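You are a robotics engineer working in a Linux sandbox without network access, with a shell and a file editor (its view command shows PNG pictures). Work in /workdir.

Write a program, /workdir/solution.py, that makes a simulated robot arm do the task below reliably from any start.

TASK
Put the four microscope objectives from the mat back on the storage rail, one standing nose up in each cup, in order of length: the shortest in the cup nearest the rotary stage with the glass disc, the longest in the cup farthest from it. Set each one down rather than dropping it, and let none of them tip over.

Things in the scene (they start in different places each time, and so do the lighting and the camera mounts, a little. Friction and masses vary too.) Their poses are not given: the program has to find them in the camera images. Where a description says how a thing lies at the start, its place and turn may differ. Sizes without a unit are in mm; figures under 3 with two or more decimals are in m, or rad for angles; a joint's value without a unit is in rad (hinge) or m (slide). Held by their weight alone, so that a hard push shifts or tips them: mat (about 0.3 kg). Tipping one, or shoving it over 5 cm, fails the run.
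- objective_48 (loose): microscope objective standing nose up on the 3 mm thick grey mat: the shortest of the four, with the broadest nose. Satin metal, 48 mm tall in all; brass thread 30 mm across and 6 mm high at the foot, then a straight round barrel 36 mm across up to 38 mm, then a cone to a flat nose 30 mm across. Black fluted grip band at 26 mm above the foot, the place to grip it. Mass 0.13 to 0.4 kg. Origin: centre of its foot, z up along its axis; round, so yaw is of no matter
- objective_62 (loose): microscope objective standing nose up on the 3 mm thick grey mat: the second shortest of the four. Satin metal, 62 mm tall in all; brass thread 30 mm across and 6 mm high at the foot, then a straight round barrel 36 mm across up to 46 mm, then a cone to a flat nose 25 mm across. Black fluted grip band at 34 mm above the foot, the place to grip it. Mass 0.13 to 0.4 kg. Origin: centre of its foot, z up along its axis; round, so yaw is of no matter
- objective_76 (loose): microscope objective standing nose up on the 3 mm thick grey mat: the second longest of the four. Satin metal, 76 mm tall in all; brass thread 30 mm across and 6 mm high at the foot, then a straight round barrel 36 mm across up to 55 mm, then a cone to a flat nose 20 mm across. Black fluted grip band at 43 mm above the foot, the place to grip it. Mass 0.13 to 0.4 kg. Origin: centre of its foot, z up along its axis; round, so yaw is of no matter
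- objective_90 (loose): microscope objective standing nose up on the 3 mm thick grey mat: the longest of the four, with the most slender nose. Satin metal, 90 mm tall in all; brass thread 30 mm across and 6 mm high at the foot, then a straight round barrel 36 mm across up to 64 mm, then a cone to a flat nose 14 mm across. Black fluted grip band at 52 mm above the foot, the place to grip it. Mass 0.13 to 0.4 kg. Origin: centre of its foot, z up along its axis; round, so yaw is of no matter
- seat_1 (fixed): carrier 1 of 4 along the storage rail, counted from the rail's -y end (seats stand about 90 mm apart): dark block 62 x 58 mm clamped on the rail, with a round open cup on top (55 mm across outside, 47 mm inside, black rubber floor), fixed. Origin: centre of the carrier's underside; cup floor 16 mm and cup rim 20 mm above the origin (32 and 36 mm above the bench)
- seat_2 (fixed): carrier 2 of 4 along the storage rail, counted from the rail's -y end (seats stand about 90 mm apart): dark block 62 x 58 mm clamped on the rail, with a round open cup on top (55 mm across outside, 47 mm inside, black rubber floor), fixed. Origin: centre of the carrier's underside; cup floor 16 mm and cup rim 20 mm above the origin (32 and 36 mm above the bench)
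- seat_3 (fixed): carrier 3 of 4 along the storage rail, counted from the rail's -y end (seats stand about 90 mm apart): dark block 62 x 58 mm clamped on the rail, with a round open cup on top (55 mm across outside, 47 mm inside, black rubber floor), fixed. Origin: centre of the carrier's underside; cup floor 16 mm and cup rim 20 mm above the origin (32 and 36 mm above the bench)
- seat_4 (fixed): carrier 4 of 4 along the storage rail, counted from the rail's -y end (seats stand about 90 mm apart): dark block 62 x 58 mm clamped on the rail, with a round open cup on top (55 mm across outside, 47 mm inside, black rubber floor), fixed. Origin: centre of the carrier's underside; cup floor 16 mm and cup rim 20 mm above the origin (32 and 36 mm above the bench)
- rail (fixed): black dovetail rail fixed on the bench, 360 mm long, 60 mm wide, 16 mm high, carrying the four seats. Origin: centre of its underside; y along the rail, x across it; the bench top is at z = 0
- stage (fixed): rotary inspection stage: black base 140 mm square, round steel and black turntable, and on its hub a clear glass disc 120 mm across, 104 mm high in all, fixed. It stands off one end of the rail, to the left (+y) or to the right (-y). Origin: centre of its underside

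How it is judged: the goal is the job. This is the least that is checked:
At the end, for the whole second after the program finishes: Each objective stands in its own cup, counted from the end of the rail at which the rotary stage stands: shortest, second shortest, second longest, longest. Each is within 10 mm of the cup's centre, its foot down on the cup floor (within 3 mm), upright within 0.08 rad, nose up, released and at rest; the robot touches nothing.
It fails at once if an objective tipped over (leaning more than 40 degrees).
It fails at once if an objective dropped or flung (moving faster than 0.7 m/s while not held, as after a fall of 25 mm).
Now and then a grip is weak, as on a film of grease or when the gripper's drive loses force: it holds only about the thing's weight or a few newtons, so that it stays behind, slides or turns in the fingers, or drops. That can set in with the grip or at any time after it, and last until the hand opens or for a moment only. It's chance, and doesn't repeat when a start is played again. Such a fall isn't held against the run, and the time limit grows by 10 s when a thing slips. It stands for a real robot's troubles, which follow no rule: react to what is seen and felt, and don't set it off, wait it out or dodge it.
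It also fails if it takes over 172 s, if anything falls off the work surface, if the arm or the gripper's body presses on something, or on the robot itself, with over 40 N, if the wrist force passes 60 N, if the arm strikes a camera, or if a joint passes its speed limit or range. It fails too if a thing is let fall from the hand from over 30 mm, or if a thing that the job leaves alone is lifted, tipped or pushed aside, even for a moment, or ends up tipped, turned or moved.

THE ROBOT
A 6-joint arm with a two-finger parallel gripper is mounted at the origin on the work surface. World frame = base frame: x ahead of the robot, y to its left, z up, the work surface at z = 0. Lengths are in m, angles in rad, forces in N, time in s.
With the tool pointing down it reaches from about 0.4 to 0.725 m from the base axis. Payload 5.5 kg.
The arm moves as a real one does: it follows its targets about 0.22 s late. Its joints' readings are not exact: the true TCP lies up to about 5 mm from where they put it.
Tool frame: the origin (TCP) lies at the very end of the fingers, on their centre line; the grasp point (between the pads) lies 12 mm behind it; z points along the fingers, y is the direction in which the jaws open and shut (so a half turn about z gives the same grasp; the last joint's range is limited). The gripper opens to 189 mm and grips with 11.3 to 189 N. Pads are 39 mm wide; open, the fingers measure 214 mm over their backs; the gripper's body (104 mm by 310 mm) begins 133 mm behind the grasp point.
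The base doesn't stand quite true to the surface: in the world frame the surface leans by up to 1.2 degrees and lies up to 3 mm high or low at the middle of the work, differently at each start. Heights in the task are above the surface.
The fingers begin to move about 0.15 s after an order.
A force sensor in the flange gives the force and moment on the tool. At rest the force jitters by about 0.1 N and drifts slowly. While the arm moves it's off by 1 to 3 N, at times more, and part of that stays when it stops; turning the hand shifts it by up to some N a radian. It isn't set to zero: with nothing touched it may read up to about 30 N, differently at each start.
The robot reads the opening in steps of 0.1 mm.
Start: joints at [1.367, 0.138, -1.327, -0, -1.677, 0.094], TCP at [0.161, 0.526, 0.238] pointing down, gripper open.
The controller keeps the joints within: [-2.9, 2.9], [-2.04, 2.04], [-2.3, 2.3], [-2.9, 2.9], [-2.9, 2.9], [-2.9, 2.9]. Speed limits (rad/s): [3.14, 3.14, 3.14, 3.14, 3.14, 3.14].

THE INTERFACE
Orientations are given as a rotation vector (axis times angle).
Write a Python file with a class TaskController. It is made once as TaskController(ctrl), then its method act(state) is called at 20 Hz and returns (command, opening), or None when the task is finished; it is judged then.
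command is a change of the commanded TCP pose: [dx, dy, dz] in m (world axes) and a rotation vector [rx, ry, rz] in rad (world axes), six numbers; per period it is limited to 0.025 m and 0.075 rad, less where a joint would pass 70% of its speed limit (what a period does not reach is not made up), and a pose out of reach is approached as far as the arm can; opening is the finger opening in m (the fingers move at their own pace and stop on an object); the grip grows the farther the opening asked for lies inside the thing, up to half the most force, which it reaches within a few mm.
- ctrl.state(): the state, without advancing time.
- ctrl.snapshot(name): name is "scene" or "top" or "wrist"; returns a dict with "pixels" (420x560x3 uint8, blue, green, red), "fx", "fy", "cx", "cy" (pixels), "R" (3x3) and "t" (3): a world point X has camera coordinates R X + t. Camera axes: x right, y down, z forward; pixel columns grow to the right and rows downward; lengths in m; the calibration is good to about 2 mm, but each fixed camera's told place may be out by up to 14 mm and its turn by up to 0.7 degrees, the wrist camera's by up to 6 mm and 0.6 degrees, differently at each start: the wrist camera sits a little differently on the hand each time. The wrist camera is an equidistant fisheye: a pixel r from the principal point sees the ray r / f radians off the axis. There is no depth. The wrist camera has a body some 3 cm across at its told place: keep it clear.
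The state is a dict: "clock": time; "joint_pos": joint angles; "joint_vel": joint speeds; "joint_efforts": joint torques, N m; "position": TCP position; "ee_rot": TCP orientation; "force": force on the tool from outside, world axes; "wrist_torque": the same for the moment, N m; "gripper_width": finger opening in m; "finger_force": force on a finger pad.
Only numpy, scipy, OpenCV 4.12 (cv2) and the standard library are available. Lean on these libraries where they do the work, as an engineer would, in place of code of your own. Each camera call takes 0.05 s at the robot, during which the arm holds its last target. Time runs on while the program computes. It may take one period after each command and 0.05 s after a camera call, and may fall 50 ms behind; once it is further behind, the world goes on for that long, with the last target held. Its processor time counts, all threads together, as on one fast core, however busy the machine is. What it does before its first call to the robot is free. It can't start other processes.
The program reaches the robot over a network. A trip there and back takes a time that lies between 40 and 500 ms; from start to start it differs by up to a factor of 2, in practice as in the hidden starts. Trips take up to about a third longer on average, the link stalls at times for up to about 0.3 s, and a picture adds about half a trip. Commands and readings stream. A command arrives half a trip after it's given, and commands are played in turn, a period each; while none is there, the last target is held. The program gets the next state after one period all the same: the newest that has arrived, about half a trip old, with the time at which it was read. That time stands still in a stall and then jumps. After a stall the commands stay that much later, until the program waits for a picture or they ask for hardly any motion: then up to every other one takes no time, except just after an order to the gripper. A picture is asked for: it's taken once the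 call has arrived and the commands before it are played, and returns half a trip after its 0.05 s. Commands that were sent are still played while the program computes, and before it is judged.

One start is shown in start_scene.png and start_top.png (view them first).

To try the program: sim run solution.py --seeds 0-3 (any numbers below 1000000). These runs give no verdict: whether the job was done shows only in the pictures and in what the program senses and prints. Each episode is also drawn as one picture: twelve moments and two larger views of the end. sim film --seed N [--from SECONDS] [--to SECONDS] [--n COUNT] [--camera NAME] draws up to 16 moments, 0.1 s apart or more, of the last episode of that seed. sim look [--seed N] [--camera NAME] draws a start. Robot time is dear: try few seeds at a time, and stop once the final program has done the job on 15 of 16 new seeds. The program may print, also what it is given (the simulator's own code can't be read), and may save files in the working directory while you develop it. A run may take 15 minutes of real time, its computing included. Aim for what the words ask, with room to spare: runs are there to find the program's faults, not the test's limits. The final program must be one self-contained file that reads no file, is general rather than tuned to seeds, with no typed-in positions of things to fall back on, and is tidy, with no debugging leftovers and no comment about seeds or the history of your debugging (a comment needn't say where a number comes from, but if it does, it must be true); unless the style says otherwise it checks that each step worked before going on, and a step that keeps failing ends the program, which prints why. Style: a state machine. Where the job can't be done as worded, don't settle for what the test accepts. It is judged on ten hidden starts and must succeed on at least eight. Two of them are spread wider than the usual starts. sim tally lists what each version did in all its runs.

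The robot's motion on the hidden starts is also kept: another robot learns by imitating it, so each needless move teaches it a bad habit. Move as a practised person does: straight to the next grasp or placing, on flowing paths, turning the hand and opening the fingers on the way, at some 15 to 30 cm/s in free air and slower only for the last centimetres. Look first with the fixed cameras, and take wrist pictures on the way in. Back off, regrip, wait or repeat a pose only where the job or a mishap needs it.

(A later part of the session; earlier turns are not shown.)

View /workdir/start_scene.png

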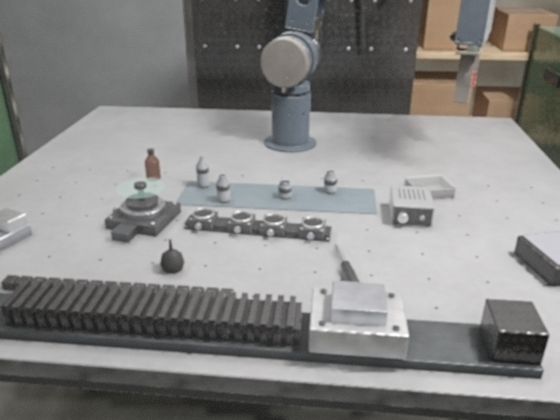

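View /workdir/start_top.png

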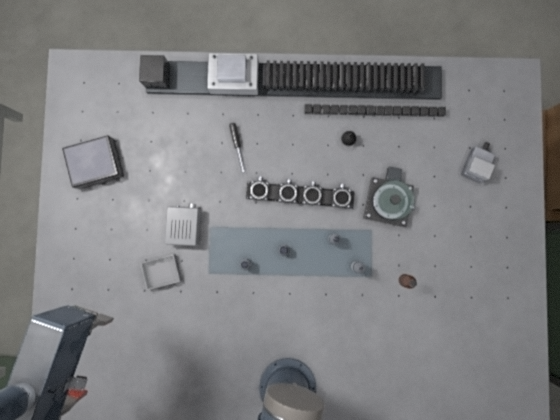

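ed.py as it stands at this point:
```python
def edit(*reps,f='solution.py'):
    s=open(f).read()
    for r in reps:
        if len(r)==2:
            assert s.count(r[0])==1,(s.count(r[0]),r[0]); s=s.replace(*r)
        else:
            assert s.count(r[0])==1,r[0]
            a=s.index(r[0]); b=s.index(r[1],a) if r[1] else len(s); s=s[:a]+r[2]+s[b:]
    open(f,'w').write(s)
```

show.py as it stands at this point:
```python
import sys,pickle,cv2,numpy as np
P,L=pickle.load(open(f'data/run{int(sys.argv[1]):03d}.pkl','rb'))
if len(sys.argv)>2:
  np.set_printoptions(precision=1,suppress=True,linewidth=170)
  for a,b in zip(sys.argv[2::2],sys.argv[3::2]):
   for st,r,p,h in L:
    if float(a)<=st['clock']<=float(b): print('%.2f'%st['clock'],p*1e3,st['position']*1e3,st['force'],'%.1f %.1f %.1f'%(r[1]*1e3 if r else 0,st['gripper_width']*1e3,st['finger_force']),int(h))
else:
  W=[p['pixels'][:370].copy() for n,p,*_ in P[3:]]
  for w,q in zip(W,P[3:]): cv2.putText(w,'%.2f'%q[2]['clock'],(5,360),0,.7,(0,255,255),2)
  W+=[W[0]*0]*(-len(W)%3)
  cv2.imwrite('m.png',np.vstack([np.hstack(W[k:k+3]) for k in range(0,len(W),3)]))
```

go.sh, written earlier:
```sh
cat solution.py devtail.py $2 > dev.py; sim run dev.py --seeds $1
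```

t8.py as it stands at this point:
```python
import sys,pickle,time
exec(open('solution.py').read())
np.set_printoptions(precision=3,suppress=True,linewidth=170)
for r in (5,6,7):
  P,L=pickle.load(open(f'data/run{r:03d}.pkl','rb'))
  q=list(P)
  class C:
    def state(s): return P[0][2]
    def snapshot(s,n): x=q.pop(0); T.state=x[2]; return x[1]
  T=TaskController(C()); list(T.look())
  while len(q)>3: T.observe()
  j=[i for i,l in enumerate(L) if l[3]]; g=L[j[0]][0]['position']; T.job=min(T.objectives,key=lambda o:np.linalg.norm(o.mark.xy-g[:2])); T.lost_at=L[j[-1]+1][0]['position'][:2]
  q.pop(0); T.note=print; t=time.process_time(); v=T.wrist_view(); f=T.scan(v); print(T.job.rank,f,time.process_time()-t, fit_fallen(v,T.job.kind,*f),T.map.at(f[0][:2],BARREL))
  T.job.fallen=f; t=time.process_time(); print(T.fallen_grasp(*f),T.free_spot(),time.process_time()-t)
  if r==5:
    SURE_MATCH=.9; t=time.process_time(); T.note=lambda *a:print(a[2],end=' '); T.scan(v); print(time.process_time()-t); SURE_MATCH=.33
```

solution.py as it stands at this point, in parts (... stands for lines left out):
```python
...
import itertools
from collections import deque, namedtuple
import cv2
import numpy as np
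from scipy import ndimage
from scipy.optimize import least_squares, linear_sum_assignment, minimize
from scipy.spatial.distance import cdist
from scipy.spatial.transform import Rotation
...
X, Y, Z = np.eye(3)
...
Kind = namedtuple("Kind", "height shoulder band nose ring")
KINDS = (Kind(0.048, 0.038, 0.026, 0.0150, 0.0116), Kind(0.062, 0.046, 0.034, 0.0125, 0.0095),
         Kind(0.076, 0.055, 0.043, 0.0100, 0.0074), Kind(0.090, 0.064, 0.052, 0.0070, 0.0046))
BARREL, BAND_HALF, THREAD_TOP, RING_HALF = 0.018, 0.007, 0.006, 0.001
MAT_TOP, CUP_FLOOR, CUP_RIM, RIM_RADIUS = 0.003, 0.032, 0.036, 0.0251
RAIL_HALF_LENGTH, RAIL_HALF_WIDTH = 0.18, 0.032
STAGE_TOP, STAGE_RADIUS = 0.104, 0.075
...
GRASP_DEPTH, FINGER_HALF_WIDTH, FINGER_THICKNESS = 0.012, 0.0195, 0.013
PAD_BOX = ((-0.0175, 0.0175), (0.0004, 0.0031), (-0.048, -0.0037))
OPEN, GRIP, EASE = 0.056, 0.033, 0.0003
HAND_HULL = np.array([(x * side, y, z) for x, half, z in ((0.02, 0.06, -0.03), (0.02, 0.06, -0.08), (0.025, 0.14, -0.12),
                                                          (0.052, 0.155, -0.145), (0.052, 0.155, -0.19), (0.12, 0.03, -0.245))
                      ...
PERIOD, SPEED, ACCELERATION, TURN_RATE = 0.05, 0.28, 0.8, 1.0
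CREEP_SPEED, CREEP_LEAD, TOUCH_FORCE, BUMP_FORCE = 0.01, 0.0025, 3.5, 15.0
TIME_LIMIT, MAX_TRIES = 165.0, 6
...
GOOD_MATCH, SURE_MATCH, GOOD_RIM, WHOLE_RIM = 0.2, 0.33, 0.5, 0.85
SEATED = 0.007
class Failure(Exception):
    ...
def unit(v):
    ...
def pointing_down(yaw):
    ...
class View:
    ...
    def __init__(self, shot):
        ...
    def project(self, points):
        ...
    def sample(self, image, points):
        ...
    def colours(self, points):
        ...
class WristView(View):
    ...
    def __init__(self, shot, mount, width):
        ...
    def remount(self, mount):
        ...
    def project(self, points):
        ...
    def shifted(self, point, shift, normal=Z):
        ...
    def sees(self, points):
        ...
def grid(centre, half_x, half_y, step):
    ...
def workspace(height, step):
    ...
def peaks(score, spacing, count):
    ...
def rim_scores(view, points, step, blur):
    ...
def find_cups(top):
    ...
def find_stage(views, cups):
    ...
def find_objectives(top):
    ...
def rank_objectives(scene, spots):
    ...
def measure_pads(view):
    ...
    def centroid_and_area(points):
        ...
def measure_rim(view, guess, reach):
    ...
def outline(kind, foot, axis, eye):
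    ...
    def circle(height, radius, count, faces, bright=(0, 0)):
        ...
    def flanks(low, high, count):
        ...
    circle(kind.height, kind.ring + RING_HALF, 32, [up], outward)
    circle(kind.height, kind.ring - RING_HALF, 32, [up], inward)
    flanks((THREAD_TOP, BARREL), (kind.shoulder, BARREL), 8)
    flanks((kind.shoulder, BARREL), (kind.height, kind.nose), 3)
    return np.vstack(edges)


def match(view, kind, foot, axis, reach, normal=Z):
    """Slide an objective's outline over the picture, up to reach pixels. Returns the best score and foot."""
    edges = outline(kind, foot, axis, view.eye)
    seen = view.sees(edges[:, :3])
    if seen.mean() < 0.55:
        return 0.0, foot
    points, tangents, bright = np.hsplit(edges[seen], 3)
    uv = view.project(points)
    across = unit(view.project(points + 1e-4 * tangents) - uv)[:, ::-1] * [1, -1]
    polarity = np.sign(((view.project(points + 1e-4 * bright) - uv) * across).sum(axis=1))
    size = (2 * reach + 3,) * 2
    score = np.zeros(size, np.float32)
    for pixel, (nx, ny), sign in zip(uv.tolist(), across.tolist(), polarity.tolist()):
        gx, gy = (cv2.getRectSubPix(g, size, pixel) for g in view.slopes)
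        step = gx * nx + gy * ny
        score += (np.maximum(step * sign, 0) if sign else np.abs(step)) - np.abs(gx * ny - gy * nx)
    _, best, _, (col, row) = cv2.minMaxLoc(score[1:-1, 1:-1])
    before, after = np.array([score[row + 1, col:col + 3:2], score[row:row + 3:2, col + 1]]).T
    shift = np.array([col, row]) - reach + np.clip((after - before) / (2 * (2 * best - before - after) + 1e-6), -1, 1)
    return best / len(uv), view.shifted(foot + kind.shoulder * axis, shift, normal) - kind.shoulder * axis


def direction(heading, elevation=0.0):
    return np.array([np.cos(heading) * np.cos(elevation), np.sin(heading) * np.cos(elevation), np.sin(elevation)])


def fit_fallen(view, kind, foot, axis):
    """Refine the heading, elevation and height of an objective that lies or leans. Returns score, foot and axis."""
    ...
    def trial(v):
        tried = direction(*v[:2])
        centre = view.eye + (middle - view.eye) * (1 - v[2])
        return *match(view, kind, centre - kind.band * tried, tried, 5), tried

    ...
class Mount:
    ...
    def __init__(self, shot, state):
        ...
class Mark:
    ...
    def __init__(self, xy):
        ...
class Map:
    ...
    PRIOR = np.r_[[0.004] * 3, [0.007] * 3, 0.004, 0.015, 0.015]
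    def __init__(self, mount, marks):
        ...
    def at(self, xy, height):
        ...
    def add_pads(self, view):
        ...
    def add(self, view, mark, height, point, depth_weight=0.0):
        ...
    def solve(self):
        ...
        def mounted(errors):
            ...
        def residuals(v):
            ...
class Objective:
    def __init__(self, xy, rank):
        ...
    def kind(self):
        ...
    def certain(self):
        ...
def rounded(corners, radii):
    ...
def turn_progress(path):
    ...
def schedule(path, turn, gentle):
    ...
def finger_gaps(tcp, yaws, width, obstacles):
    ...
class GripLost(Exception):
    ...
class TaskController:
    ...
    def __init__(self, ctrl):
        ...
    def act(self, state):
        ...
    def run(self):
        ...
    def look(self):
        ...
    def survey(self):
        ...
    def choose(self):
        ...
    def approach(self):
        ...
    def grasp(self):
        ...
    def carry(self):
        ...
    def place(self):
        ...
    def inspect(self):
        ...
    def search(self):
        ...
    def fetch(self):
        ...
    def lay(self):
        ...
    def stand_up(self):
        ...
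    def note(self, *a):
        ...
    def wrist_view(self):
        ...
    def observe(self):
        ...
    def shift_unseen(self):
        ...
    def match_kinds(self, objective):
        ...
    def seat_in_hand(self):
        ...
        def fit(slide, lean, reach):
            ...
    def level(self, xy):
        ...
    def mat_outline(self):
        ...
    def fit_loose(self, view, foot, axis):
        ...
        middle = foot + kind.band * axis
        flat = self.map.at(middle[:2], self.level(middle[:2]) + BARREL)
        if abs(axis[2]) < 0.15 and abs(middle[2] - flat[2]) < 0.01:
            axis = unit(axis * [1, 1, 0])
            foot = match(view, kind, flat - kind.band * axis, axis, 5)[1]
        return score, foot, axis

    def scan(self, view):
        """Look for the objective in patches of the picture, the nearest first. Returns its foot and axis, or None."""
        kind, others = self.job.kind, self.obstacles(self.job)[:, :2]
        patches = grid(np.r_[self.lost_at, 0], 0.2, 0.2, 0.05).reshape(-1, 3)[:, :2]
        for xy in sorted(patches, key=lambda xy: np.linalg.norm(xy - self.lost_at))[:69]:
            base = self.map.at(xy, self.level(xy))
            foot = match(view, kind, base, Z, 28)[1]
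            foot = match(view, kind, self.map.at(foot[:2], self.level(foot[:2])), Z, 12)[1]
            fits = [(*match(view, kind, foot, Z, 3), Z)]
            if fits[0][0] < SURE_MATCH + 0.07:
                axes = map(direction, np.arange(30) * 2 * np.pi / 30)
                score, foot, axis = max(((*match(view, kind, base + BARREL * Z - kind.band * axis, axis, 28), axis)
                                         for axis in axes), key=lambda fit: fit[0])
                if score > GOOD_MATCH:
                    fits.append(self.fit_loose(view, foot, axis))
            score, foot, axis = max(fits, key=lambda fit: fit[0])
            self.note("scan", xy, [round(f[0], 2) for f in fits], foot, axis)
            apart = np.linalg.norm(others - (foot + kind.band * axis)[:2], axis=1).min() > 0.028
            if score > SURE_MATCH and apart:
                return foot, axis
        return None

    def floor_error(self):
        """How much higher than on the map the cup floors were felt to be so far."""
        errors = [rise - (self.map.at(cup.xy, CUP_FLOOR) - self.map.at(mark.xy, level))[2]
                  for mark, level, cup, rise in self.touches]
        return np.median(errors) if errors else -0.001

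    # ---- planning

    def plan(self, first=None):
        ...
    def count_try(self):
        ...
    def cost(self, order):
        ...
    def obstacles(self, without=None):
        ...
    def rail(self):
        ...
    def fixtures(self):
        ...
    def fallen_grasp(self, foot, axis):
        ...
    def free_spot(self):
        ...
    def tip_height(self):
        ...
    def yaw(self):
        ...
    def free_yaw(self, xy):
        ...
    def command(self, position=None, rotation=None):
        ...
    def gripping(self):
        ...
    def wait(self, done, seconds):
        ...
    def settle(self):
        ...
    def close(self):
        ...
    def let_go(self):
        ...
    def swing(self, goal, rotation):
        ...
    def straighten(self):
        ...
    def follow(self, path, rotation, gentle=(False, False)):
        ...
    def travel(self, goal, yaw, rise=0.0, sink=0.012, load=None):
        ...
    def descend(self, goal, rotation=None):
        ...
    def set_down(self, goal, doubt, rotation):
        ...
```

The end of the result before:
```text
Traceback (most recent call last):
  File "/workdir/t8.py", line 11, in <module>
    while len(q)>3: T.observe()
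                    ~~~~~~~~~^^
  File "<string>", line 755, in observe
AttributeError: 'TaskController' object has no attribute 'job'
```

```bash
cd /workdir; wc solution.py; sed -i 's/list(T.look())$/list(T.look()); T.job=None/' t8.py; python3 t8.py
```

```text
 1071  6336 52829 solution.py
scan [0.471 0.128] [0.04] [0.502 0.166 0.007] [0. 0. 1.]
scan [0.421 0.128] [0.03] [0.399 0.106 0.007] [0. 0. 1.]
scan [0.471 0.078] [0.32] [0.452 0.062 0.007] [0. 0. 1.]
scan [0.471 0.178] [0.04] [0.498 0.195 0.008] [0. 0. 1.]
scan [0.521 0.128] [0.1, 0.43] [0.563 0.117 0.01 ] [-0.998  0.058 -0.016]
2 (array([0.563, 0.117, 0.01 ]), array([-0.998,  0.058, -0.016])) 0.5655149450000001 (0.4278419017791748, array([0.563, 0.117, 0.01 ]), array([-0.998,  0.061, -0.023])) [0.563 0.117 0.022]
(array([0.533, 0.119, 0.   ]), np.float64(-0.05759144532766669)) None 0.015152431999999827
[0.04] [0.03] [0.32] [0.04] [0.1, 0.43] [0.0, 0.46] [0.0, 0.0] [0.05, 0.3] [0.04] [0.0] [0.08, 0.64] [0.32] [0.06] [0.0] [0.0] [0.03, 0.27] [0.08] [0.33, 0.29] [0.07] [0.05, 0.21] [0.06, 0.25] [0.0, 0.24] [0.0, 0.0] [0.03, 0.24] [0.04] [0.16] [0.01, 0.18] [0.07] [0.33, 0.38] [0.0] [0.05] [0.04] [0.02, 0.26] [0.31, 0.4] [0.0, 0.0] [0.08, 0.22] [0.25, 0.46] [0.0] [0.19] [0.0] [0.0] [0.03] [0.25, 0.39] [0.29, 0.86] [0.23, 0.42] [0.32, 0.42] [0.0] [0.07] [0.18, 0.28] [0.12, 0.37] [0.31, 0.4] [0.2, 0.28] [0.0] [0.0] [0.05, 0.29] [0.08] [0.08] [0.0] [0.0] [0.23, 0.39] [0.02, 0.42] [0.06, 0.44] [0.24, 0.41] [0.05, 0.25] [0.05, 0.22] [0.0] [0.0] [0.1] [0.17, 0.25] 8.737277069000001
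scan [0.482 0.18 ] [0.05] [0.5   0.189 0.008] [0. 0. 1.]
scan [0.432 0.18 ] [0.0] [0.398 0.158 0.009] [0. 0. 1.]
scan [0.482 0.13 ] [0.05] [0.502 0.14  0.008] [0. 0. 1.]
scan [0.482 0.23 ] [0.1, 0.23] [0.522 0.249 0.027] [-1.     0.017 -0.   ]
scan [0.532 0.18 ] [0.04, 0.28] [0.585 0.172 0.023] [-1.     0.024  0.   ]
scan [0.432 0.13 ] [0.0, 0.22] [0.42  0.066 0.034] [-0.434  0.88  -0.195]
scan [0.432 0.23 ] [0.0, 0.0] [0.432 0.23  0.009] [0. 0. 1.]
scan [0.532 0.13 ] [0.07] [0.501 0.16  0.008] [0. 0. 1.]
scan [0.532 0.23 ] [0.1] [0.503 0.246 0.009] [0. 0. 1.]
scan [0.382 0.18 ] [-0.0] [0.398 0.159 0.009] [0. 0. 1.]
scan [0.482 0.28 ] [0.1] [0.503 0.246 0.009] [0. 0. 1.]
scan [0.582 0.18 ] [0.14, 0.61] [0.551 0.175 0.022] [ 1.    -0.004  0.   ]
1 (array([0.551, 0.175, 0.022]), array([ 1.   , -0.004,  0.   ])) 1.2685881850000005 (0.6144457817077636, array([0.552, 0.175, 0.02 ]), array([ 1.   , -0.002, -0.001])) [0.551 0.175 0.023]
(array([0.575, 0.175, 0.013]), np.float64(-0.003770275357471542)) None 0.014671081000001251
scan [0.503 0.01 ] [0.06, 0.45] [0.53  0.072 0.021] [ 0.231 -0.973 -0.   ]
3 (array([0.53 , 0.072, 0.021]), array([ 0.231, -0.973, -0.   ])) 0.16146324400000012 (0.4475828170776367, array([0.528, 0.072, 0.041]), array([ 0.25 , -0.954, -0.167])) [0.53  0.072 0.022]
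(array([0.531, 0.066, 0.012]), np.float64(-1.337668211688742)) None 0.01453993099999984
```

```bash
cd /workdir; python3 - <<'E'
from ed import edit
edit(
("def direction(heading",'''def find_threads(view, plane_point):
    """Spots of brass colour in the picture, as points on the level plane through plane_point."""
    b, g, r = cv2.split(cv2.GaussianBlur(view.pixels.astype(np.float32), (0, 0), 1.5))
    brass = (g - b) - 0.5 * np.maximum(r - g - (g - b), 0)
    brass = cv2.morphologyEx(brass, cv2.MORPH_TOPHAT, np.ones((15, 15))) * (r > g)
    rows, cols = peaks(brass, 12, 6)
    return [view.shifted(plane_point, (col, row) - view.project(plane_point))
            for row, col in zip(rows, cols) if brass[row, col] > 5]


def direction(heading'''),
("def match(view, kind, foot, axis, reach, normal=Z):","def match(view, kind, foot, axis, reach, normal=Z, least_seen=0.55):"),
("seen.mean() < 0.55","seen.mean() < least_seen"),
("tried, tried, 5), tried","tried, tried, 5, least_seen=0.8), tried"),
("    def scan(self, view):","    def floor_error",'''    def scan(self, view):
        """Best match of the objective, standing near where it was lost or lying by a brass spot: foot and axis, or None."""
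        kind, fits = self.job.kind, []
        for xy in grid(np.r_[self.lost_at, 0], 0.15, 0.15, 0.05).reshape(-1, 3)[:, :2]:
            for reach in (28, 12, 3):
                score, foot = match(view, kind, self.map.at(xy, self.level(xy)), Z, reach, least_seen=0.8)
                xy = foot[:2]
            fits.append((score, foot, Z))
            if score > SURE_MATCH + 0.1 and np.linalg.norm(xy - self.lost_at) < 0.03:
                break
        for foot in find_threads(view, self.map.at(self.lost_at, BARREL + 0.01)):
            axes = map(direction, np.arange(36) * 2 * np.pi / 36)
            tried = [(*match(view, kind, foot - 0.01 * Z, axis, 12, least_seen=0.8), axis) for axis in axes]
            fits.append(self.fit_loose(view, *max(tried, key=lambda fit: fit[0])[1:]))
            self.note("thread", foot, fits[-1])
        others = self.obstacles(self.job)[:, :2]
        for score, foot, axis in sorted(fits, key=lambda fit: -fit[0]):
            self.note("scan", score, foot, axis)
            if score < SURE_MATCH:
                return None
            if np.linalg.norm(others - (foot + kind.band * axis)[:2], axis=1).min() > 0.028:
                return foot, axis
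        return None

'''),
("            if score > SURE_MATCH + 0.1 and np.linalg.norm(xy - self.lost_at) < 0.03:\n                break\n",""))
E
python3 - <<'E'
s=open('/workdir/t8.py').read()
s=s[:s.index("  if r==5")]+'''  for o in T.objectives:
    if o is not T.job: o.mark,o.level,o.placed=Mark(T.cups[o.rank].xy),CUP_FLOOR,True
  t=time.process_time(); print('spot',T.free_spot(),time.process_time()-t)
  b,g,rr=cv2.split(cv2.GaussianBlur(v.pixels.astype(np.float32),(0,0),1.5)); br=(g-b)-.5*np.maximum(rr-g-(g-b),0); br=cv2.morphologyEx(br,cv2.MORPH_TOPHAT,np.ones((15,15)))*(rr>g); print(br[peaks(br,12,6)])
'''
open('/workdir/t8.py','w').write(s)
E
python3 t8.py; grep -c '^$' solution.py; grep -n 'def ' solution.py | awk '{print $3}' | sort | uniq -d
```

```text
thread [0.523 0.121 0.032] (0.6416689395904541, array([0.521, 0.122, 0.022]), array([ 0.996, -0.089, -0.   ]))
thread [0.392 0.201 0.032] (0.1314217542347155, array([0.431, 0.224, 0.085]), array([ 0.204,  0.362, -0.91 ]))
thread [0.394 0.079 0.032] (0.1659306138753891, array([0.384, 0.062, 0.025]), array([ 0.997, -0.075,  0.   ]))
scan 0.6416689395904541 [0.521 0.122 0.022] [ 0.996 -0.089 -0.   ]
2 (array([0.521, 0.122, 0.022]), array([ 0.996, -0.089, -0.   ])) 1.1817923399999999 (0.6371899127960206, array([0.521, 0.121, 0.018]), array([ 0.997, -0.075, -0.008])) [0.521 0.122 0.022]
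(array([0.551, 0.119, 0.013]), np.float64(-0.08867619600890464)) None 0.014801381999999919
spot (array([0.403, 0.001]), np.float64(1.5722849962943835)) 0.01463049099999969
[23.757  8.999  8.247  2.286  2.236  1.694]
thread [0.553 0.172 0.033] (0.6135573387145996, array([0.552, 0.175, 0.022]), array([ 1.   , -0.003, -0.   ]))
thread [0.408 0.246 0.033] (0.0, array([0.394, 0.255, 0.028]), array([ 0.985, -0.174,  0.   ]))
thread [0.412 0.126 0.033] (0.2056009716457791, array([0.403, 0.115, 0.049]), array([ 0.519, -0.803, -0.291]))
thread [0.701 0.142 0.033] (0.15031914677180297, array([0.701, 0.147, 0.027]), array([-1.   , -0.009, -0.008]))
scan 0.6135573387145996 [0.552 0.175 0.022] [ 1.    -0.003 -0.   ]
1 (array([0.552, 0.175, 0.022]), array([ 1.   , -0.003, -0.   ])) 1.220079418 (0.6129002094268798, array([0.552, 0.175, 0.018]), array([ 1.   , -0.003,  0.019])) [0.552 0.175 0.023]
(array([0.576, 0.175, 0.013]), np.float64(-0.002655451176513113)) None 0.017436342999999965
spot (array([0.397, 0.001]), np.float64(1.5739844440956074)) 0.0168255429999995
[19.623  6.598  5.709  5.167  3.724  3.628]
thread [0.511 0.043 0.031] (0.6202816963195801, array([0.509, 0.041, 0.021]), array([0.971, 0.239, 0.   ]))
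thread [ 0.444 -0.038  0.031] (0.15854407416449653, array([ 0.428, -0.029,  0.023]), array([ 1.   ,  0.014, -0.   ]))
thread [0.436 0.074 0.031] (0.18240665382062884, array([0.441, 0.069, 0.025]), array([0.94 , 0.342, 0.   ]))
scan 0.6202816963195801 [0.509 0.041 0.021] [0.971 0.239 0.   ]
3 (array([0.509, 0.041, 0.021]), array([0.971, 0.239, 0.   ])) 1.0317707839999999 (0.6180199146270752, array([0.51 , 0.041, 0.02 ]), array([0.971, 0.237, 0.006])) [0.509 0.041 0.021]
(array([0.539, 0.048, 0.012]), np.float64(0.24126471982323205)) None 0.02149075700000047
spot (array([ 0.408, -0.012]), np.float64(1.541672557176162)) 0.020530516
[33.399  5.852  5.065  4.107  3.347  2.578]
158

__init__(self,
kind,
project(self,
```

```bash
cd /workdir; python3 - <<'E'
from ed import edit
edit(("        for xy in grid(np.r_[self.lost_at, 0], 0.15","            for reach in (28",'''        patches = grid(np.r_[self.lost_at, 0], 0.15, 0.15, 0.05).reshape(-1, 3)[:, :2]
        for xy in sorted(patches, key=lambda xy: np.linalg.norm(xy - self.lost_at)):
'''),
("            fits.append((score, foot, Z))\n","            if score > SURE_MATCH + 0.1 and apart(foot, Z):\n                return foot, Z\n            fits.append((score, foot, Z))\n"),
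("        kind, fits = self.job.kind, []\n",'''        kind, others, fits = self.job.kind, self.obstacles(self.job)[:, :2], []

        def apart(foot, axis):
            return np.linalg.norm(others - (foot + kind.band * axis)[:2], axis=1).min() > 0.028

'''),
("        others = self.obstacles(self.job)[:, :2]\n        for score","    def floor_error",'''        fits = [fit for fit in fits if fit[0] > SURE_MATCH and apart(*fit[1:])]
        self.note("scan", fits)
        return max(fits, key=lambda fit: fit[0])[1:] if fits else None

'''))
E
cat > inj.sh <<'E'
# seeds, grip number, period after the grip, periods, opening
cat > inj2.py <<F

_B2 = TaskController
class TaskController(_B2):
    n = 0; k = 0
    def close(s):
        s.k += 1; s.n = 0
        yield from super().close()
    def command(s, *a):
        c, o = super().command(*a)
        if s.holding and s.k == $2:
            s.n += 1
            if $3 <= s.n < $3 + $4: o = $5
        return c, o
F
sh go.sh $1 inj2.py
E
sh inj.sh 6-7 1 20 99 0.042; cat data/run00[89].txt | grep -v -e 'obj . False' -e cpu
```

```text
seed 6: ran (66.99 s, 1.51 s of it while the program computed)
  peaks (forces smoothed over 0.04 s; joint_speed as a share of its limit): {'wrist_N': 20.62, 'joint_speed': 0.37}
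  printed:
    Lost the grip in state 'carry'.
    Lost the grip in state 'carry'.
    Done: the four objectives stand in their cups.
    data/run009
seed 7: ran (61.63 s, 1.05 s of it while the program computed)
  peaks (forces smoothed over 0.04 s; joint_speed as a share of its limit): {'wrist_N': 25.0, 'joint_speed': 0.39}
  printed:
    Lost the grip in state 'carry'.
    Done: the four objectives stand in their cups.
    data/run008
seed 6 drawn, picture: /workdir/pics/film_18_6.png
seed 7 drawn, picture: /workdir/pics/film_18_7.png
2 run
2.55 obj 2 True {3: 0.26, 2: 0.58, 1: 0.34, 0: 0.3} [-0.288 -0.24   0.03  -0.326] [-10.525   0.783]
2.55 travel [0.349 0.251 0.17 ] [0.395 0.162 0.092] 0.170 0.000
3.77 obj 2 True {3: 0.26, 2: 0.53, 1: 0.27, 0: 0.21} [-0.605 -0.495  0.03  -0.595] [-0.436  1.356]
5.33 travel [0.396 0.163 0.038] [0.622 0.048 0.089] 0.101 0.000
6.64 LOST [0.471 0.128 0.103] 0.039 0.000
6.64 travel [0.559 0.08  0.101] [0.441 0.128 0.16 ] 0.172 0.000
8.39 thread [0.522 0.119 0.032] (0.6530004978179932, array([0.521, 0.121, 0.022]), array([ 0.998, -0.066, -0.   ]))
8.39 thread [0.403 0.195 0.032] (0.0823214474846335, array([0.391, 0.21 , 0.026]), array([0.505, 0.863, 0.   ]))
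8.39 thread [0.407 0.082 0.032] (0.15820377894810267, array([0.42 , 0.092, 0.025]), array([ 0.164, -0.986,  0.   ]))
8.39 scan [(0.6530004978179932, array([0.521, 0.121, 0.022]), array([ 0.998, -0.066, -0.   ]))]
8.39 travel [0.441 0.128 0.16 ] [ 0.417 -0.089  0.108] 0.160 -0.436
10.81 obj 3 True {3: 0.41, 1: 0.2, 0: 0.25} [-0.639 -0.651 -0.398  0.03 ] [-0.787  0.839]
12.68 travel [ 0.416 -0.088  0.046] [ 0.617 -0.034  0.098] 0.111 0.000
14.12 WEAK 28.553 [ 0.472 -0.075  0.112]
14.28 held 0.502 [ 1.244 -0.123 40.656]
15.82 touch 1.215 -0.855 4.817 26.114
16.21 travel [ 0.616 -0.034  0.078] [0.551 0.119 0.073] 0.163 -0.066
18.32 fetch 0.353 [0.521 0.121 0.024] [ 0.998 -0.064  0.   ]
19.98 travel [0.551 0.119 0.015] [ 0.393 -0.044  0.064] 0.142 1.158
24.53 touch -1.105 -3.502 8.604 12.608
34.73 touch -2.833 -5.292 5.674 18.514
37.23 travel [ 0.394 -0.043  0.118] [ 0.394 -0.043  0.117] 0.152 0.000
38.63 obj 2 True {2: 0.56} [-0.605 -0.495  0.03  -0.595] [1.34  6.979]
40.31 travel [ 0.395 -0.036  0.038] [0.628 0.05  0.091] 0.103 0.000
42.01 held 0.621 [ 0.751 -0.073 31.97 ]
43.89 touch -0.531 -3.037 3.627 16.620
44.33 travel [0.628 0.05  0.07 ] [ 0.456 -0.142  0.066] 0.155 0.000
46.14 obj 0 True {1: 0.3, 0: 0.48} [ 0.03  -0.73  -0.145 -0.438] [ 0.256 -0.318]
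47.69 travel [ 0.457 -0.142  0.02 ] [0.653 0.233 0.077] 0.149 0.000
50.30 held 0.490 [ 0.724  0.054 14.813]
51.63 touch 0.881 -1.426 8.428 16.606
52.03 travel [0.652 0.233 0.056] [0.45  0.061 0.082] 0.123 0.000
53.67 obj 1 True {1: 0.58} [-0.822  0.03  -0.431 -0.796] [0.107 0.182]
55.26 travel [0.45  0.061 0.03 ] [0.641 0.139 0.084] 0.096 0.000
56.81 held 0.512 [ 0.462 -0.146 22.753]
58.48 touch -0.680 -2.869 4.238 16.783
58.88 travel [0.64  0.139 0.061] [0.558 0.118 0.16 ] 0.172 0.000
59.97 inspect 3 0.493 [-1.396 -0.229 -0.   ]
59.97 inspect 2 0.613 [-0.412  0.002  0.   ]
59.97 inspect 1 0.595 [-0.079 -0.307  0.   ]
59.97 inspect 0 0.443 [-0.647 -0.148 -0.   ]
2.47 obj 1 True {3: 0.24, 2: 0.35, 1: 0.56, 0: 0.36} [-0.196  0.03  -0.207 -0.318] [2.244 9.265]
2.47 travel [0.336 0.268 0.17 ] [0.402 0.19  0.077] 0.170 0.000
3.87 obj 1 True {3: 0.26, 2: 0.27, 1: 0.35, 0: 0.27} [-0.272  0.03  -0.283 -0.404] [-2.33   2.225]
5.37 travel [0.402 0.192 0.031] [0.657 0.141 0.079] 0.091 0.000
6.62 LOST [0.482 0.18  0.094] 0.036 0.006
6.62 travel [0.574 0.158 0.091] [0.452 0.18  0.16 ] 0.172 0.000
8.42 thread [0.553 0.173 0.033] (0.6183581829071045, array([0.551, 0.175, 0.022]), array([ 1.   , -0.003,  0.   ]))
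8.42 thread [0.409 0.246 0.033] (0.0, array([0.388, 0.256, 0.028]), array([ 0.985, -0.174,  0.   ]))
8.42 thread [0.41  0.123 0.033] (0.24342219800834197, array([0.405, 0.108, 0.061]), array([ 0.484, -0.721, -0.496]))
8.42 scan [(0.6183581829071045, array([0.551, 0.175, 0.022]), array([ 1.   , -0.003,  0.   ]))]
8.42 travel [0.452 0.18  0.16 ] [0.419 0.088 0.068] 0.160 0.000
10.47 obj 0 True {3: 0.14, 2: 0.19, 0: 0.44} [ 0.03  -0.412 -0.75  -0.905] [-0.268  0.316]
11.97 travel [0.419 0.088 0.023] [0.656 0.222 0.072] 0.084 0.175
12.18 WEAK 21.819 [0.419 0.088 0.023]
12.88 LOST [0.419 0.089 0.053] 0.034 0.000
12.88 travel [0.497 0.132 0.084] [0.389 0.089 0.16 ] 0.172 0.000
14.78 thread [0.554 0.172 0.034] (0.4830540596170628, array([0.56 , 0.173, 0.023]), array([ 1.  , -0.01, -0.  ]))
14.78 scan [(0.3500483606902646, array([0.415, 0.089, 0.009]), array([0., 0., 1.]))]
14.78 travel [0.389 0.089 0.16 ] [0.415 0.089 0.069] 0.160 0.000
16.32 obj 0 True {0: 0.43} [ 0.03  -0.412 -0.75  -0.905] [-0.088 -0.694]
17.91 travel [0.415 0.088 0.023] [0.656 0.222 0.072] 0.084 0.175
19.66 held 0.353 [ 0.474 -0.135 14.384]
22.08 touch -3.051 -5.434 5.023 15.981
22.53 travel [0.657 0.225 0.048] [0.575 0.175 0.073] 0.109 -0.003
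24.18 fetch 0.339 [0.551 0.174 0.024] [ 1.    -0.013 -0.   ]
25.86 travel [0.575 0.174 0.015] [0.439 0.046 0.066] 0.150 1.374
29.86 touch 2.252 -0.177 4.749 12.526
39.35 touch 0.972 -1.430 4.643 18.366
41.91 travel [0.439 0.044 0.106] [0.439 0.044 0.119] 0.154 0.000
43.50 obj 1 True {1: 0.45} [-0.272  0.03  -0.283 -0.404] [-0.225  4.279]
45.29 travel [0.439 0.048 0.031] [0.653 0.145 0.081] 0.093 0.000
46.94 held 0.355 [ 0.266 -0.078 22.725]
48.44 touch 0.143 -2.308 5.632 15.975
48.84 travel [0.652 0.144 0.057] [ 0.479 -0.15   0.11 ] 0.145 0.000
50.84 obj 3 True {3: 0.44, 2: 0.27} [-0.134  0.    -0.634  0.03 ] [0.369 1.208]
50.84 obj 3 True {3: 0.49, 2: 0.29} [-0.134  0.    -0.83   0.03 ] [0.731 0.184]
52.69 travel [ 0.48  -0.149  0.049] [ 0.642 -0.039  0.098] 0.113 0.000
54.28 held 0.457 [ 0.396 -0.004 40.631]
55.79 touch 0.033 -2.380 5.575 15.937
56.25 travel [ 0.641 -0.039  0.075] [ 0.47  -0.236  0.097] 0.162 0.000
57.95 obj 2 True {2: 0.49} [ 0.     0.     0.03  -0.691] [0.142 0.006]
57.95 obj 2 True {2: 0.51} [ 0.     0.     0.03  -0.691] [ 0.178 -0.038]
59.77 travel [ 0.47  -0.236  0.04 ] [0.647 0.044 0.089] 0.203 0.000
62.38 held 0.524 [ 0.142 -0.071 31.734]
63.88 touch 0.094 -2.372 8.203 15.933
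64.28 travel [0.646 0.044 0.066] [0.568 0.069 0.16 ] 0.172 0.000
65.38 inspect 3 0.469 [ 0.522  1.122 -0.   ]
65.38 inspect 2 0.524 [0.818 0.383 0.   ]
65.38 inspect 1 0.441 [ 0.61  -0.531  0.   ]
65.38 inspect 0 0.426 [ 1.034 -0.439 -0.   ]
```

```bash
cd /workdir; sim film --seed 7 --from 18 --to 39 --n 16; python3 show.py 8 13.9 14.6 22.4 38.7 | awk 'NR%3==0'; python3 show.py 9 11.9 13.0 20.2 22.3| awk 'NR%2==0'
```

```text
picture: /workdir/pics/part_0_7.png
14.03 [605.3 -36.8 106.7] [449.7 -80.7 109.7] [-2.7 -9.7 -2.4] 33.0 35.0 84.3 1
14.18 [617.  -33.6  99.2] [484.6 -71.6 112.9] [-0.6 -8.8 -1.2] 33.0 35.5 26.7 1
22.43 [393.1 -44.3  62.6] [412.2 -26.8 108.3] [ 2.4 -8.   0.3] 35.5 35.2 93.0 1
22.58 [393.1 -44.3  49.6] [401.  -38.2  87.3] [ 1.3 -6.5 -1.7] 35.5 35.2 93.1 1
22.73 [393.1 -44.3  32. ] [396.6 -42.1  72.9] [ 1.9 -6.4 -2.8] 35.5 35.2 93.1 1
22.88 [393.1 -44.3  23.2] [395.5 -43.8  61.9] [ 1.2 -4.9  0.4] 35.5 35.8 12.7 1
23.03 [393.1 -44.3  19.5] [394.6 -44.4  45.9] [ 1.7 -6.3 -3.2] 35.5 35.8 12.6 1
23.18 [393.1 -44.3  18. ] [393.7 -44.7  32.3] [ 1.8 -5.1 -2.1] 35.5 35.8 12.6 1
23.32 [393.1 -44.3  17. ] [393.4 -44.8  25. ] [ 1.4 -5.8 -3.4] 35.5 35.8 12.6 1
23.47 [393.1 -44.3  17. ] [393.3 -44.8  20.9] [ 1.  -5.3 -2.3] 35.5 35.8 12.6 1
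23.63 [393.1 -44.3  16.1] [393.3 -44.8  18.6] [ 1.7 -5.7 -1.9] 35.5 35.8 12.6 1
23.78 [393.1 -44.3  15.4] [393.3 -44.8  17.9] [ 2.1 -5.8 -2. ] 35.5 35.8 12.6 1
23.93 [393.1 -44.3  14.8] [393.3 -44.8  17.3] [ 1.9 -5.6 -1.8] 35.5 35.8 12.6 1
24.07 [393.1 -44.3  13.9] [393.2 -44.3  16.4] [ 1.9 -5.9 -2.4] 35.5 35.8 12.6 1
24.23 [393.1 -44.3  13.2] [393.2 -44.3  15.7] [ 1.9 -5.7 -1.8] 35.5 35.8 12.6 1
24.38 [393.1 -44.3  12.5] [393.2 -44.2  15. ] [ 1.7 -5.9 -1.8] 35.5 35.8 12.6 1
24.53 [393.1 -44.3  14.4] [393.3 -44.2  14.4] [-0.  -6.8  7.5] 35.5 35.8 12.6 1
24.68 [393.1 -44.3  14.4] [393.6 -44.2  14.3] [-2.5 -6.7 19.3] 51.0 35.8 12.6 0
24.82 [393.1 -44.3  14.4] [393.6 -44.3  14.2] [-3.4 -6.9 23.5] 56.0 35.8 12.6 0
24.98 [393.1 -44.3  16.2] [393.6 -44.2  14.1] [ 0.9 -6.3  0.2] 56.0 43.3 0.0 0
25.13 [393.2 -44.1  24.3] [393.7 -44.2  14.1] [ 2.  -5.9  1.6] 56.0 55.0 0.0 0
25.28 [393.3 -43.9  35.4] [392.9 -43.5  14.1] [ 2.5 -7.6  1.3] 56.0 56.0 0.0 0
25.43 [393.4 -43.7  46.1] [388.6 -43.4  16.3] [ 1.6 -7.4 -0.1] 56.0 56.0 0.0 0
25.58 [393.5 -43.6  54.3] [388.5 -43.3  24.5] [ 1.8 -6.4  1. ] 56.0 56.0 0.0 0
25.73 [393.5 -43.5  59.1] [388.1 -43.3  33.7] [ 1.5 -6.2  0.8] 56.0 56.0 0.0 0
25.88 [393.5 -43.4  61.4] [387.8 -43.6  43.6] [ 1.9 -5.1 -0.7] 56.0 56.0 0.0 0
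26.03 [393.5 -43.4  62.1] [387.8 -44.1  50.8] [ 2.4 -4.8 -0.2] 56.0 56.0 0.0 0
26.18 [393.5 -43.4  62.2] [388.1 -44.4  55.3] [ 2.2 -5.8 -0.6] 56.0 56.0 0.0 0
26.33 [393.5 -43.4  62.2] [388.5 -44.7  58. ] [ 1.6 -3.7 -0.1] 56.0 56.0 0.0 0
26.48 [393.5 -43.4  62.2] [388.8 -44.7  59.2] [ 2.7 -4.5 -1.6] 56.0 56.0 0.0 0
26.63 [393.5 -43.4  62.2] [389.1 -44.7  59.7] [ 2.4 -5.1 -1.3] 56.0 56.0 0.0 0
26.78 [393.5 -43.4  62.2] [390.9 -44.3  61. ] [ 2.  -4.7 -1.9] 56.0 56.0 0.0 0
26.93 [393.5 -43.4  62.2] [392.4 -43.7  62. ] [ 2.4 -5.2 -1.5] 56.0 56.0 0.0 0
27.08 [393.5 -43.4  58.2] [393.2 -43.4  62.4] [ 1.7 -5.2 -1.2] 56.0 56.0 0.0 0
27.23 [393.5 -43.4  41.4] [393.4 -43.3  62.6] [ 2.1 -5.2 -1.3] 56.0 56.0 0.0 0
27.38 [393.5 -43.4  31.3] [393.1 -43.5  61.9] [ 2.4 -5.2 -0.6] 56.0 56.0 0.0 0
27.53 [393.5 -43.4  27.2] [395.5 -42.4  53.7] [ 1.8 -4.9 -0.8] 56.0 56.0 0.0 0
27.68 [393.5 -43.4  27.2] [396.6 -42.3  41.5] [ 2.3 -5.2 -1.4] 44.5 56.0 0.0 0
27.83 [393.5 -43.4  27.2] [395.4 -43.2  33.1] [ 2.2 -5.1 -1. ] 33.0 56.0 0.0 0
27.98 [393.5 -43.4  27.2] [394.8 -43.7  29.8] [ 2.4 -5.3 -1.3] 33.0 50.6 0.0 0
28.13 [393.5 -43.4  27.2] [394.6 -43.9  28.7] [ 2.  -4.9 -0.8] 33.0 39.1 0.0 0
28.28 [393.5 -43.4  39.2] [394.5 -43.9  28.5] [ 3.3 -4.3  3.2] 33.0 34.8 75.4 1
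28.43 [393.5 -43.4  53.5] [394.4 -43.8  28.4] [ 3.4 -5.9  7.5] 33.0 34.8 75.7 1
28.57 [393.5 -43.4  57.1] [394.1 -43.5  29.1] [ 2.5 -3.6 -6.5] 33.0 34.8 75.8 1
28.73 [393.5 -43.4  57.2] [390.3 -45.1  41.2] [-0.4 -5.5 -4.9] 33.0 34.8 75.7 1
28.88 [393.5 -43.4  57.6] [391.1 -44.2  51. ] [ 1.7 -4.5 -3. ] 33.0 34.8 75.8 1
29.03 [393.5 -43.4  58.9] [392.2 -43.4  55.2] [ 2.4 -5.3 -3.9] 33.0 34.8 75.8 1
29.18 [393.5 -43.4  60.6] [393.8 -42.4  57.9] [ 1.8 -4.8 -5. ] 33.0 34.8 75.8 1
29.33 [393.5 -43.4  62.7] [396.5 -41.1  60.9] [ 2.3 -4.2 -3.7] 33.0 34.8 75.8 1
29.48 [393.5 -43.4  64.9] [395.6 -41.8  61.5] [ 2.3 -3.9 -3.6] 33.0 34.8 75.8 1
29.62 [393.5 -43.4  66.9] [395.5 -42.1  63.4] [ 1.6 -5.2 -3.3] 33.0 34.8 75.8 1
29.78 [393.5 -43.4  68.7] [395.3 -42.3  65.7] [ 2.5 -4.4 -3.6] 33.0 34.8 75.8 1
29.93 [393.5 -43.4  70.2] [395.  -42.6  67.6] [ 2.1 -4.7 -3.3] 33.0 34.8 75.8 1
30.08 [393.5 -43.4  71.4] [394.5 -42.9  69.5] [ 2.2 -4.6 -2.9] 33.0 34.8 75.8 1
30.23 [393.5 -43.4  72.2] [393.8 -43.   70.9] [ 2.4 -4.  -2.1] 33.0 34.8 75.8 1
30.37 [393.5 -43.4  72.7] [392.9 -43.1  71.8] [ 2.6 -6.2 -3.2] 33.0 34.8 75.8 1
30.52 [393.5 -43.4  73. ] [391.9 -43.1  72.4] [ 2.4 -6.1 -1.4] 33.0 34.8 75.8 1
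30.68 [393.5 -43.4  73.1] [391.3 -43.1  72.7] [ 1.5 -4.8 -1.6] 33.0 34.8 75.8 1
30.83 [393.5 -43.4  73.2] [394.1 -44.3  74.3] [ 2.3 -7.3 -0.2] 33.0 34.8 75.8 1
30.98 [393.5 -43.4  73.2] [392.9 -44.1  73.4] [ 1.2 -7.  -1.4] 33.0 34.8 75.8 1
31.13 [393.5 -43.4  73.2] [389.9 -42.   70.6] [ 1.  -7.4 -1.1] 33.0 34.8 75.8 1
31.28 [393.5 -43.4  73.2] [390.5 -41.9  71. ] [ 0.9 -7.1 -0.6] 33.0 34.8 75.7 1
31.43 [393.5 -43.4  73.2] [391.3 -42.1  71.6] [ 1.1 -7.5 -1.2] 33.0 34.8 75.7 1
31.58 [393.5 -43.4  73.2] [391.8 -42.3  72.1] [ 0.4 -7.6 -2.2] 33.0 34.8 75.7 1
31.73 [393.5 -43.4  73.2] [392.6 -42.6  72.9] [ 0.7 -7.5 -1.5] 33.0 34.8 75.7 1
31.88 [393.5 -43.4  73.2] [393.3 -43.   73.4] [ 0.9 -7.  -1.8] 33.0 34.8 75.7 1
32.02 [393.5 -43.4  69.8] [393.5 -43.2  73.6] [ 0.7 -7.3 -1. ] 35.1 34.8 75.7 1
32.17 [393.5 -43.4  55.7] [393.6 -43.3  73.6] [ 0.6 -7.2 -1. ] 35.1 34.8 75.7 1
32.33 [393.5 -43.4  47.1] [393.3 -42.9  72.9] [ 0.6 -7.6 -0.7] 35.1 35.4 23.6 1
32.48 [393.5 -43.4  43.5] [395.  -44.7  67.2] [ 0.8 -6.3 -0.2] 35.1 35.5 18.6 1
32.62 [393.5 -43.4  42. ] [395.5 -45.5  56.9] [ 0.4 -8.  -1.3] 35.1 35.5 18.6 1
32.78 [393.5 -43.4  41. ] [394.4 -44.2  48.6] [ 0.4 -8.1 -1.4] 35.1 35.5 18.6 1
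32.92 [393.5 -43.4  41. ] [393.9 -43.7  44.9] [ 0.9 -7.4 -1.4] 35.1 35.5 18.6 1
33.08 [393.5 -43.4  40.2] [393.8 -43.4  42.7] [ 0.9 -7.4 -1.1] 35.1 35.5 18.6 1
33.23 [393.5 -43.4  39.4] [393.7 -43.3  41.9] [ 1.3 -7.1 -0.6] 35.1 35.5 18.6 1
33.38 [393.5 -43.4  38.8] [393.6 -43.3  41.3] [ 1.5 -7.3 -0.9] 35.1 35.5 18.6 1
33.53 [393.5 -43.4  37.9] [393.6 -43.3  40.4] [ 1.4 -7.3 -1. ] 35.1 35.5 18.6 1
33.68 [393.5 -43.4  37.2] [393.6 -43.3  39.7] [ 0.9 -7.4 -0.9] 35.1 35.5 18.6 1
33.83 [393.5 -43.4  36.5] [393.6 -43.3  39. ] [ 0.8 -7.9 -0.4] 35.1 35.5 18.6 1
33.98 [393.5 -43.4  35.7] [393.6 -43.3  38.2] [ 0.9 -7.4 -1.1] 35.1 35.5 18.6 1
34.13 [393.5 -43.4  35. ] [393.6 -43.3  37.5] [ 0.7 -7.4 -0.3] 35.1 35.5 18.6 1
34.27 [393.5 -43.4  34.2] [393.6 -43.3  36.7] [ 0.8 -7.5 -0.7] 35.1 35.5 18.6 1
34.43 [393.5 -43.4  33.4] [393.6 -43.3  35.9] [ 1.1 -7.3 -1. ] 35.1 35.5 18.6 1
34.58 [393.5 -43.4  32.7] [393.6 -43.3  35.2] [ 1.  -7.2 -0.8] 35.1 35.5 18.6 1
34.73 [393.5 -43.4  34.7] [393.7 -43.1  34.7] [ 0.2 -7.4  4.1] 35.1 35.5 18.5 1
34.88 [393.5 -43.4  34.7] [393.8 -42.8  34.6] [-1.9 -9.4 14.4] 51.0 35.5 18.4 0
35.03 [393.5 -43.4  34.7] [393.9 -42.6  34.6] [ -1.6 -10.1  16. ] 56.0 35.5 18.4 0
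35.18 [393.5 -43.4  37.8] [393.9 -42.8  34.4] [-0.2 -7.3  1. ] 56.0 43.3 0.0 0
35.33 [393.5 -43.4  51.8] [393.9 -42.8  34.4] [ 0.9 -7.8  1.5] 56.0 55.0 0.0 0
35.48 [393.5 -43.4  71.1] [394.9 -43.6  36.2] [ 0.3 -8.4 -0.9] 56.0 56.0 0.0 0
35.62 [393.5 -43.4  89.7] [395.  -44.3  43.1] [ 0.3 -7.2 -0.1] 56.0 56.0 0.0 0
35.77 [393.5 -43.4 103.8] [395.2 -44.5  56.2] [ 0.7 -7.3 -0.9] 56.0 56.0 0.0 0
35.93 [393.5 -43.4 112.2] [393.4 -42.6  75.1] [ 0.9 -7.7  2. ] 56.0 56.0 0.0 0
36.08 [393.5 -43.4 116.1] [388.5 -39.3  87.8] [ 0.7 -6.5 -0.2] 56.0 56.0 0.0 0
36.23 [393.5 -43.4 117.3] [386.4 -39.1  98.1] [-0.3 -7.6  2.6] 56.0 56.0 0.0 0
36.38 [393.5 -43.4 117.5] [385.4 -39.8 105. ] [ 0.8 -5.1  1.1] 56.0 56.0 0.0 0
36.52 [393.5 -43.4 117.5] [385.4 -40.7 108.6] [ 1.6 -5.8 -0.3] 56.0 56.0 0.0 0
36.68 [393.5 -43.4 117.5] [388.9 -41.9 112.4] [ 2.8 -5.4  1.1] 56.0 56.0 0.0 0
36.83 [393.5 -43.4 117.5] [389.7 -42.1 113.6] [ 0.8 -5.1  0.4] 56.0 56.0 0.0 0
36.98 [393.5 -43.4 117.5] [390.8 -42.7 115.1] [ 1.7 -4.9  0.5] 56.0 56.0 0.0 0
37.13 [393.5 -43.4 117.5] [392.4 -43.1 116.7] [ 2.3 -5.9  0.1] 56.0 56.0 0.0 0
37.28 [393.5 -43.4 121.4] [393.1 -43.3 117.4] [ 1.7 -5.9  0. ] 56.0 56.0 0.0 0
37.43 [393.5 -43.4 132.8] [393.4 -43.3 117.7] [ 1.7 -5.6  0.2] 56.0 56.0 0.0 0
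37.58 [393.5 -43.4 140. ] [393.4 -43.2 119. ] [ 1.3 -6.  -1.5] 56.0 56.0 0.0 0
37.73 [393.5 -43.4 146.2] [393.1 -43.3 125.6] [ 2.8 -4.9  0.8] 56.0 56.0 0.0 0
37.88 [393.5 -43.4 151. ] [392.9 -43.3 132.7] [ 2.4 -7.2  1.7] 56.0 56.0 0.0 0
38.02 [393.5 -43.4 145.2] [392.9 -43.3 139.2] [ 2.5 -6.6  0.9] 56.0 56.0 0.0 0
38.18 [393.5 -43.4 139. ] [392.9 -43.3 145.4] [ 1.8 -5.7  1.8] 56.0 56.0 0.0 0
38.33 [393.5 -43.4 131.8] [393.  -43.3 146.4] [ 1.6 -7.1  0.2] 56.0 56.0 0.0 0
38.48 [393.5 -43.4 120.4] [394.7 -43.2 146.3] [ 3.4 -8.1  2.4] 56.0 56.0 0.0 0
38.63 [393.6 -43.2 115.6] [396.  -43.1 141.5] [ 1.7 -8.6  2.4] 56.0 56.0 0.0 0
11.97 [418.6  88.3  23.3] [418.9  88.3  23.3] [-1.   3.4  5.1] 33.0 35.2 56.1 1
12.07 [418.6  88.3  26.5] [418.9  88.3  23.3] [-1.4  2.6  5.7] 33.0 35.0 83.7 1
12.18 [418.6  88.3  32.3] [419.   88.5  23.2] [-0.7  3.6  1.6] 33.0 35.5 21.8 1
12.22 [418.6  88.3  41.8] [419.   88.6  23.2] [-0.7  3.   1.6] 33.0 35.8 9.5 1
12.22 [418.7  88.3  57.2] [419.   88.6  23.2] [-0.7  3.   1.6] 33.0 35.8 9.5 1
12.47 [423.8  91.2  72. ] [416.2  87.6  23.3] [-0.4  3.8  0.1] 33.0 35.8 8.3 1
12.57 [438.3  99.4  81.2] [414.6  87.1  24.5] [-1.1  3.2 -1.3] 33.0 35.8 8.3 1
12.68 [460.9 112.1  84.2] [415.4  87.4  29.8] [-1.3  3.1 -1.2] 33.0 35.8 8.3 1
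12.78 [485.  125.7  84.2] [416.8  87.9  39.6] [-1.   2.5 -1.2] 33.0 35.6 8.3 1
12.88 [497.1 132.5  85.2] [419.1  88.6  52.8] [-3.8  3.6  0.7] 56.0 33.8 0.0 0
12.97 [497.1 132.5  92.8] [425.4  91.   66.1] [-2.9  1.5  2.2] 56.0 33.1 0.0 0
20.43 [656.9 224.9  53.1] [654.9 221.8  71.5] [-0.7  4.5 -0.5] 35.3 35.6 16.1 1
20.53 [656.9 224.9  52.1] [655.  222.6  69.9] [-1.9  3.5  0.1] 35.3 35.6 16.0 1
20.63 [656.9 224.9  51.1] [657.6 224.4  67.6] [-1.1  4.2 -0.6] 35.3 35.6 15.9 1
20.73 [656.9 224.9  50.6] [660.1 226.   65.3] [0.3 4.8 0.8] 35.3 35.6 15.9 1
20.82 [656.9 224.9  50.6] [659.6 226.1  60.7] [-0.9  4.1 -0.2] 35.3 35.6 16.0 1
20.93 [656.9 224.9  50.6] [658.4 225.7  56.7] [-0.6  4.3 -0.8] 35.3 35.6 15.9 1
21.02 [656.9 224.9  50.6] [657.9 225.5  54.5] [-1.   4.1 -1. ] 35.3 35.6 15.9 1
21.12 [656.9 224.9  50.3] [657.5 225.3  52.8] [-0.   3.9 -1. ] 35.3 35.6 15.9 1
21.23 [656.9 224.9  49.4] [657.2 225.2  51.9] [-0.2  4.4 -1.2] 35.3 35.6 15.9 1
21.32 [656.9 224.9  49. ] [657.1 225.2  51.5] [-0.3  4.3 -0.7] 35.3 35.6 15.9 1
21.43 [656.9 224.9  48.7] [657.1 225.2  51.2] [-0.3  4.3 -0.5] 35.3 35.6 15.9 1
21.53 [656.9 224.9  48.2] [657.  225.1  50.7] [-0.5  4.3 -0.3] 35.3 35.6 15.9 1
21.63 [656.9 224.9  47.6] [657.  225.1  50.1] [-0.2  4.2 -0.7] 35.3 35.6 15.9 1
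21.73 [656.9 224.9  47.1] [657.  225.1  49.6] [-0.4  4.2 -0.2] 35.3 35.6 15.9 1
21.82 [656.9 224.9  46.7] [657.  225.1  49.2] [ 0.   4.5 -0.6] 35.3 35.6 15.9 1
21.93 [656.9 224.9  46.2] [657.  225.1  48.7] [-0.4  4.8 -0.3] 35.3 35.6 15.9 1
22.03 [656.9 224.9  45.7] [657.  225.1  48.2] [-0.4  4.4 -0.8] 35.3 35.6 15.9 1
22.12 [656.9 224.9  48.1] [657.1 225.1  48. ] [-1.9  3.6  6.7] 41.0 35.6 16.0 0
22.23 [656.9 224.9  48.1] [657.3 225.2  48. ] [-2.8  3.7 13.8] 51.0 35.6 16.0 0
```

View /workdir/pics/part_0_7.png

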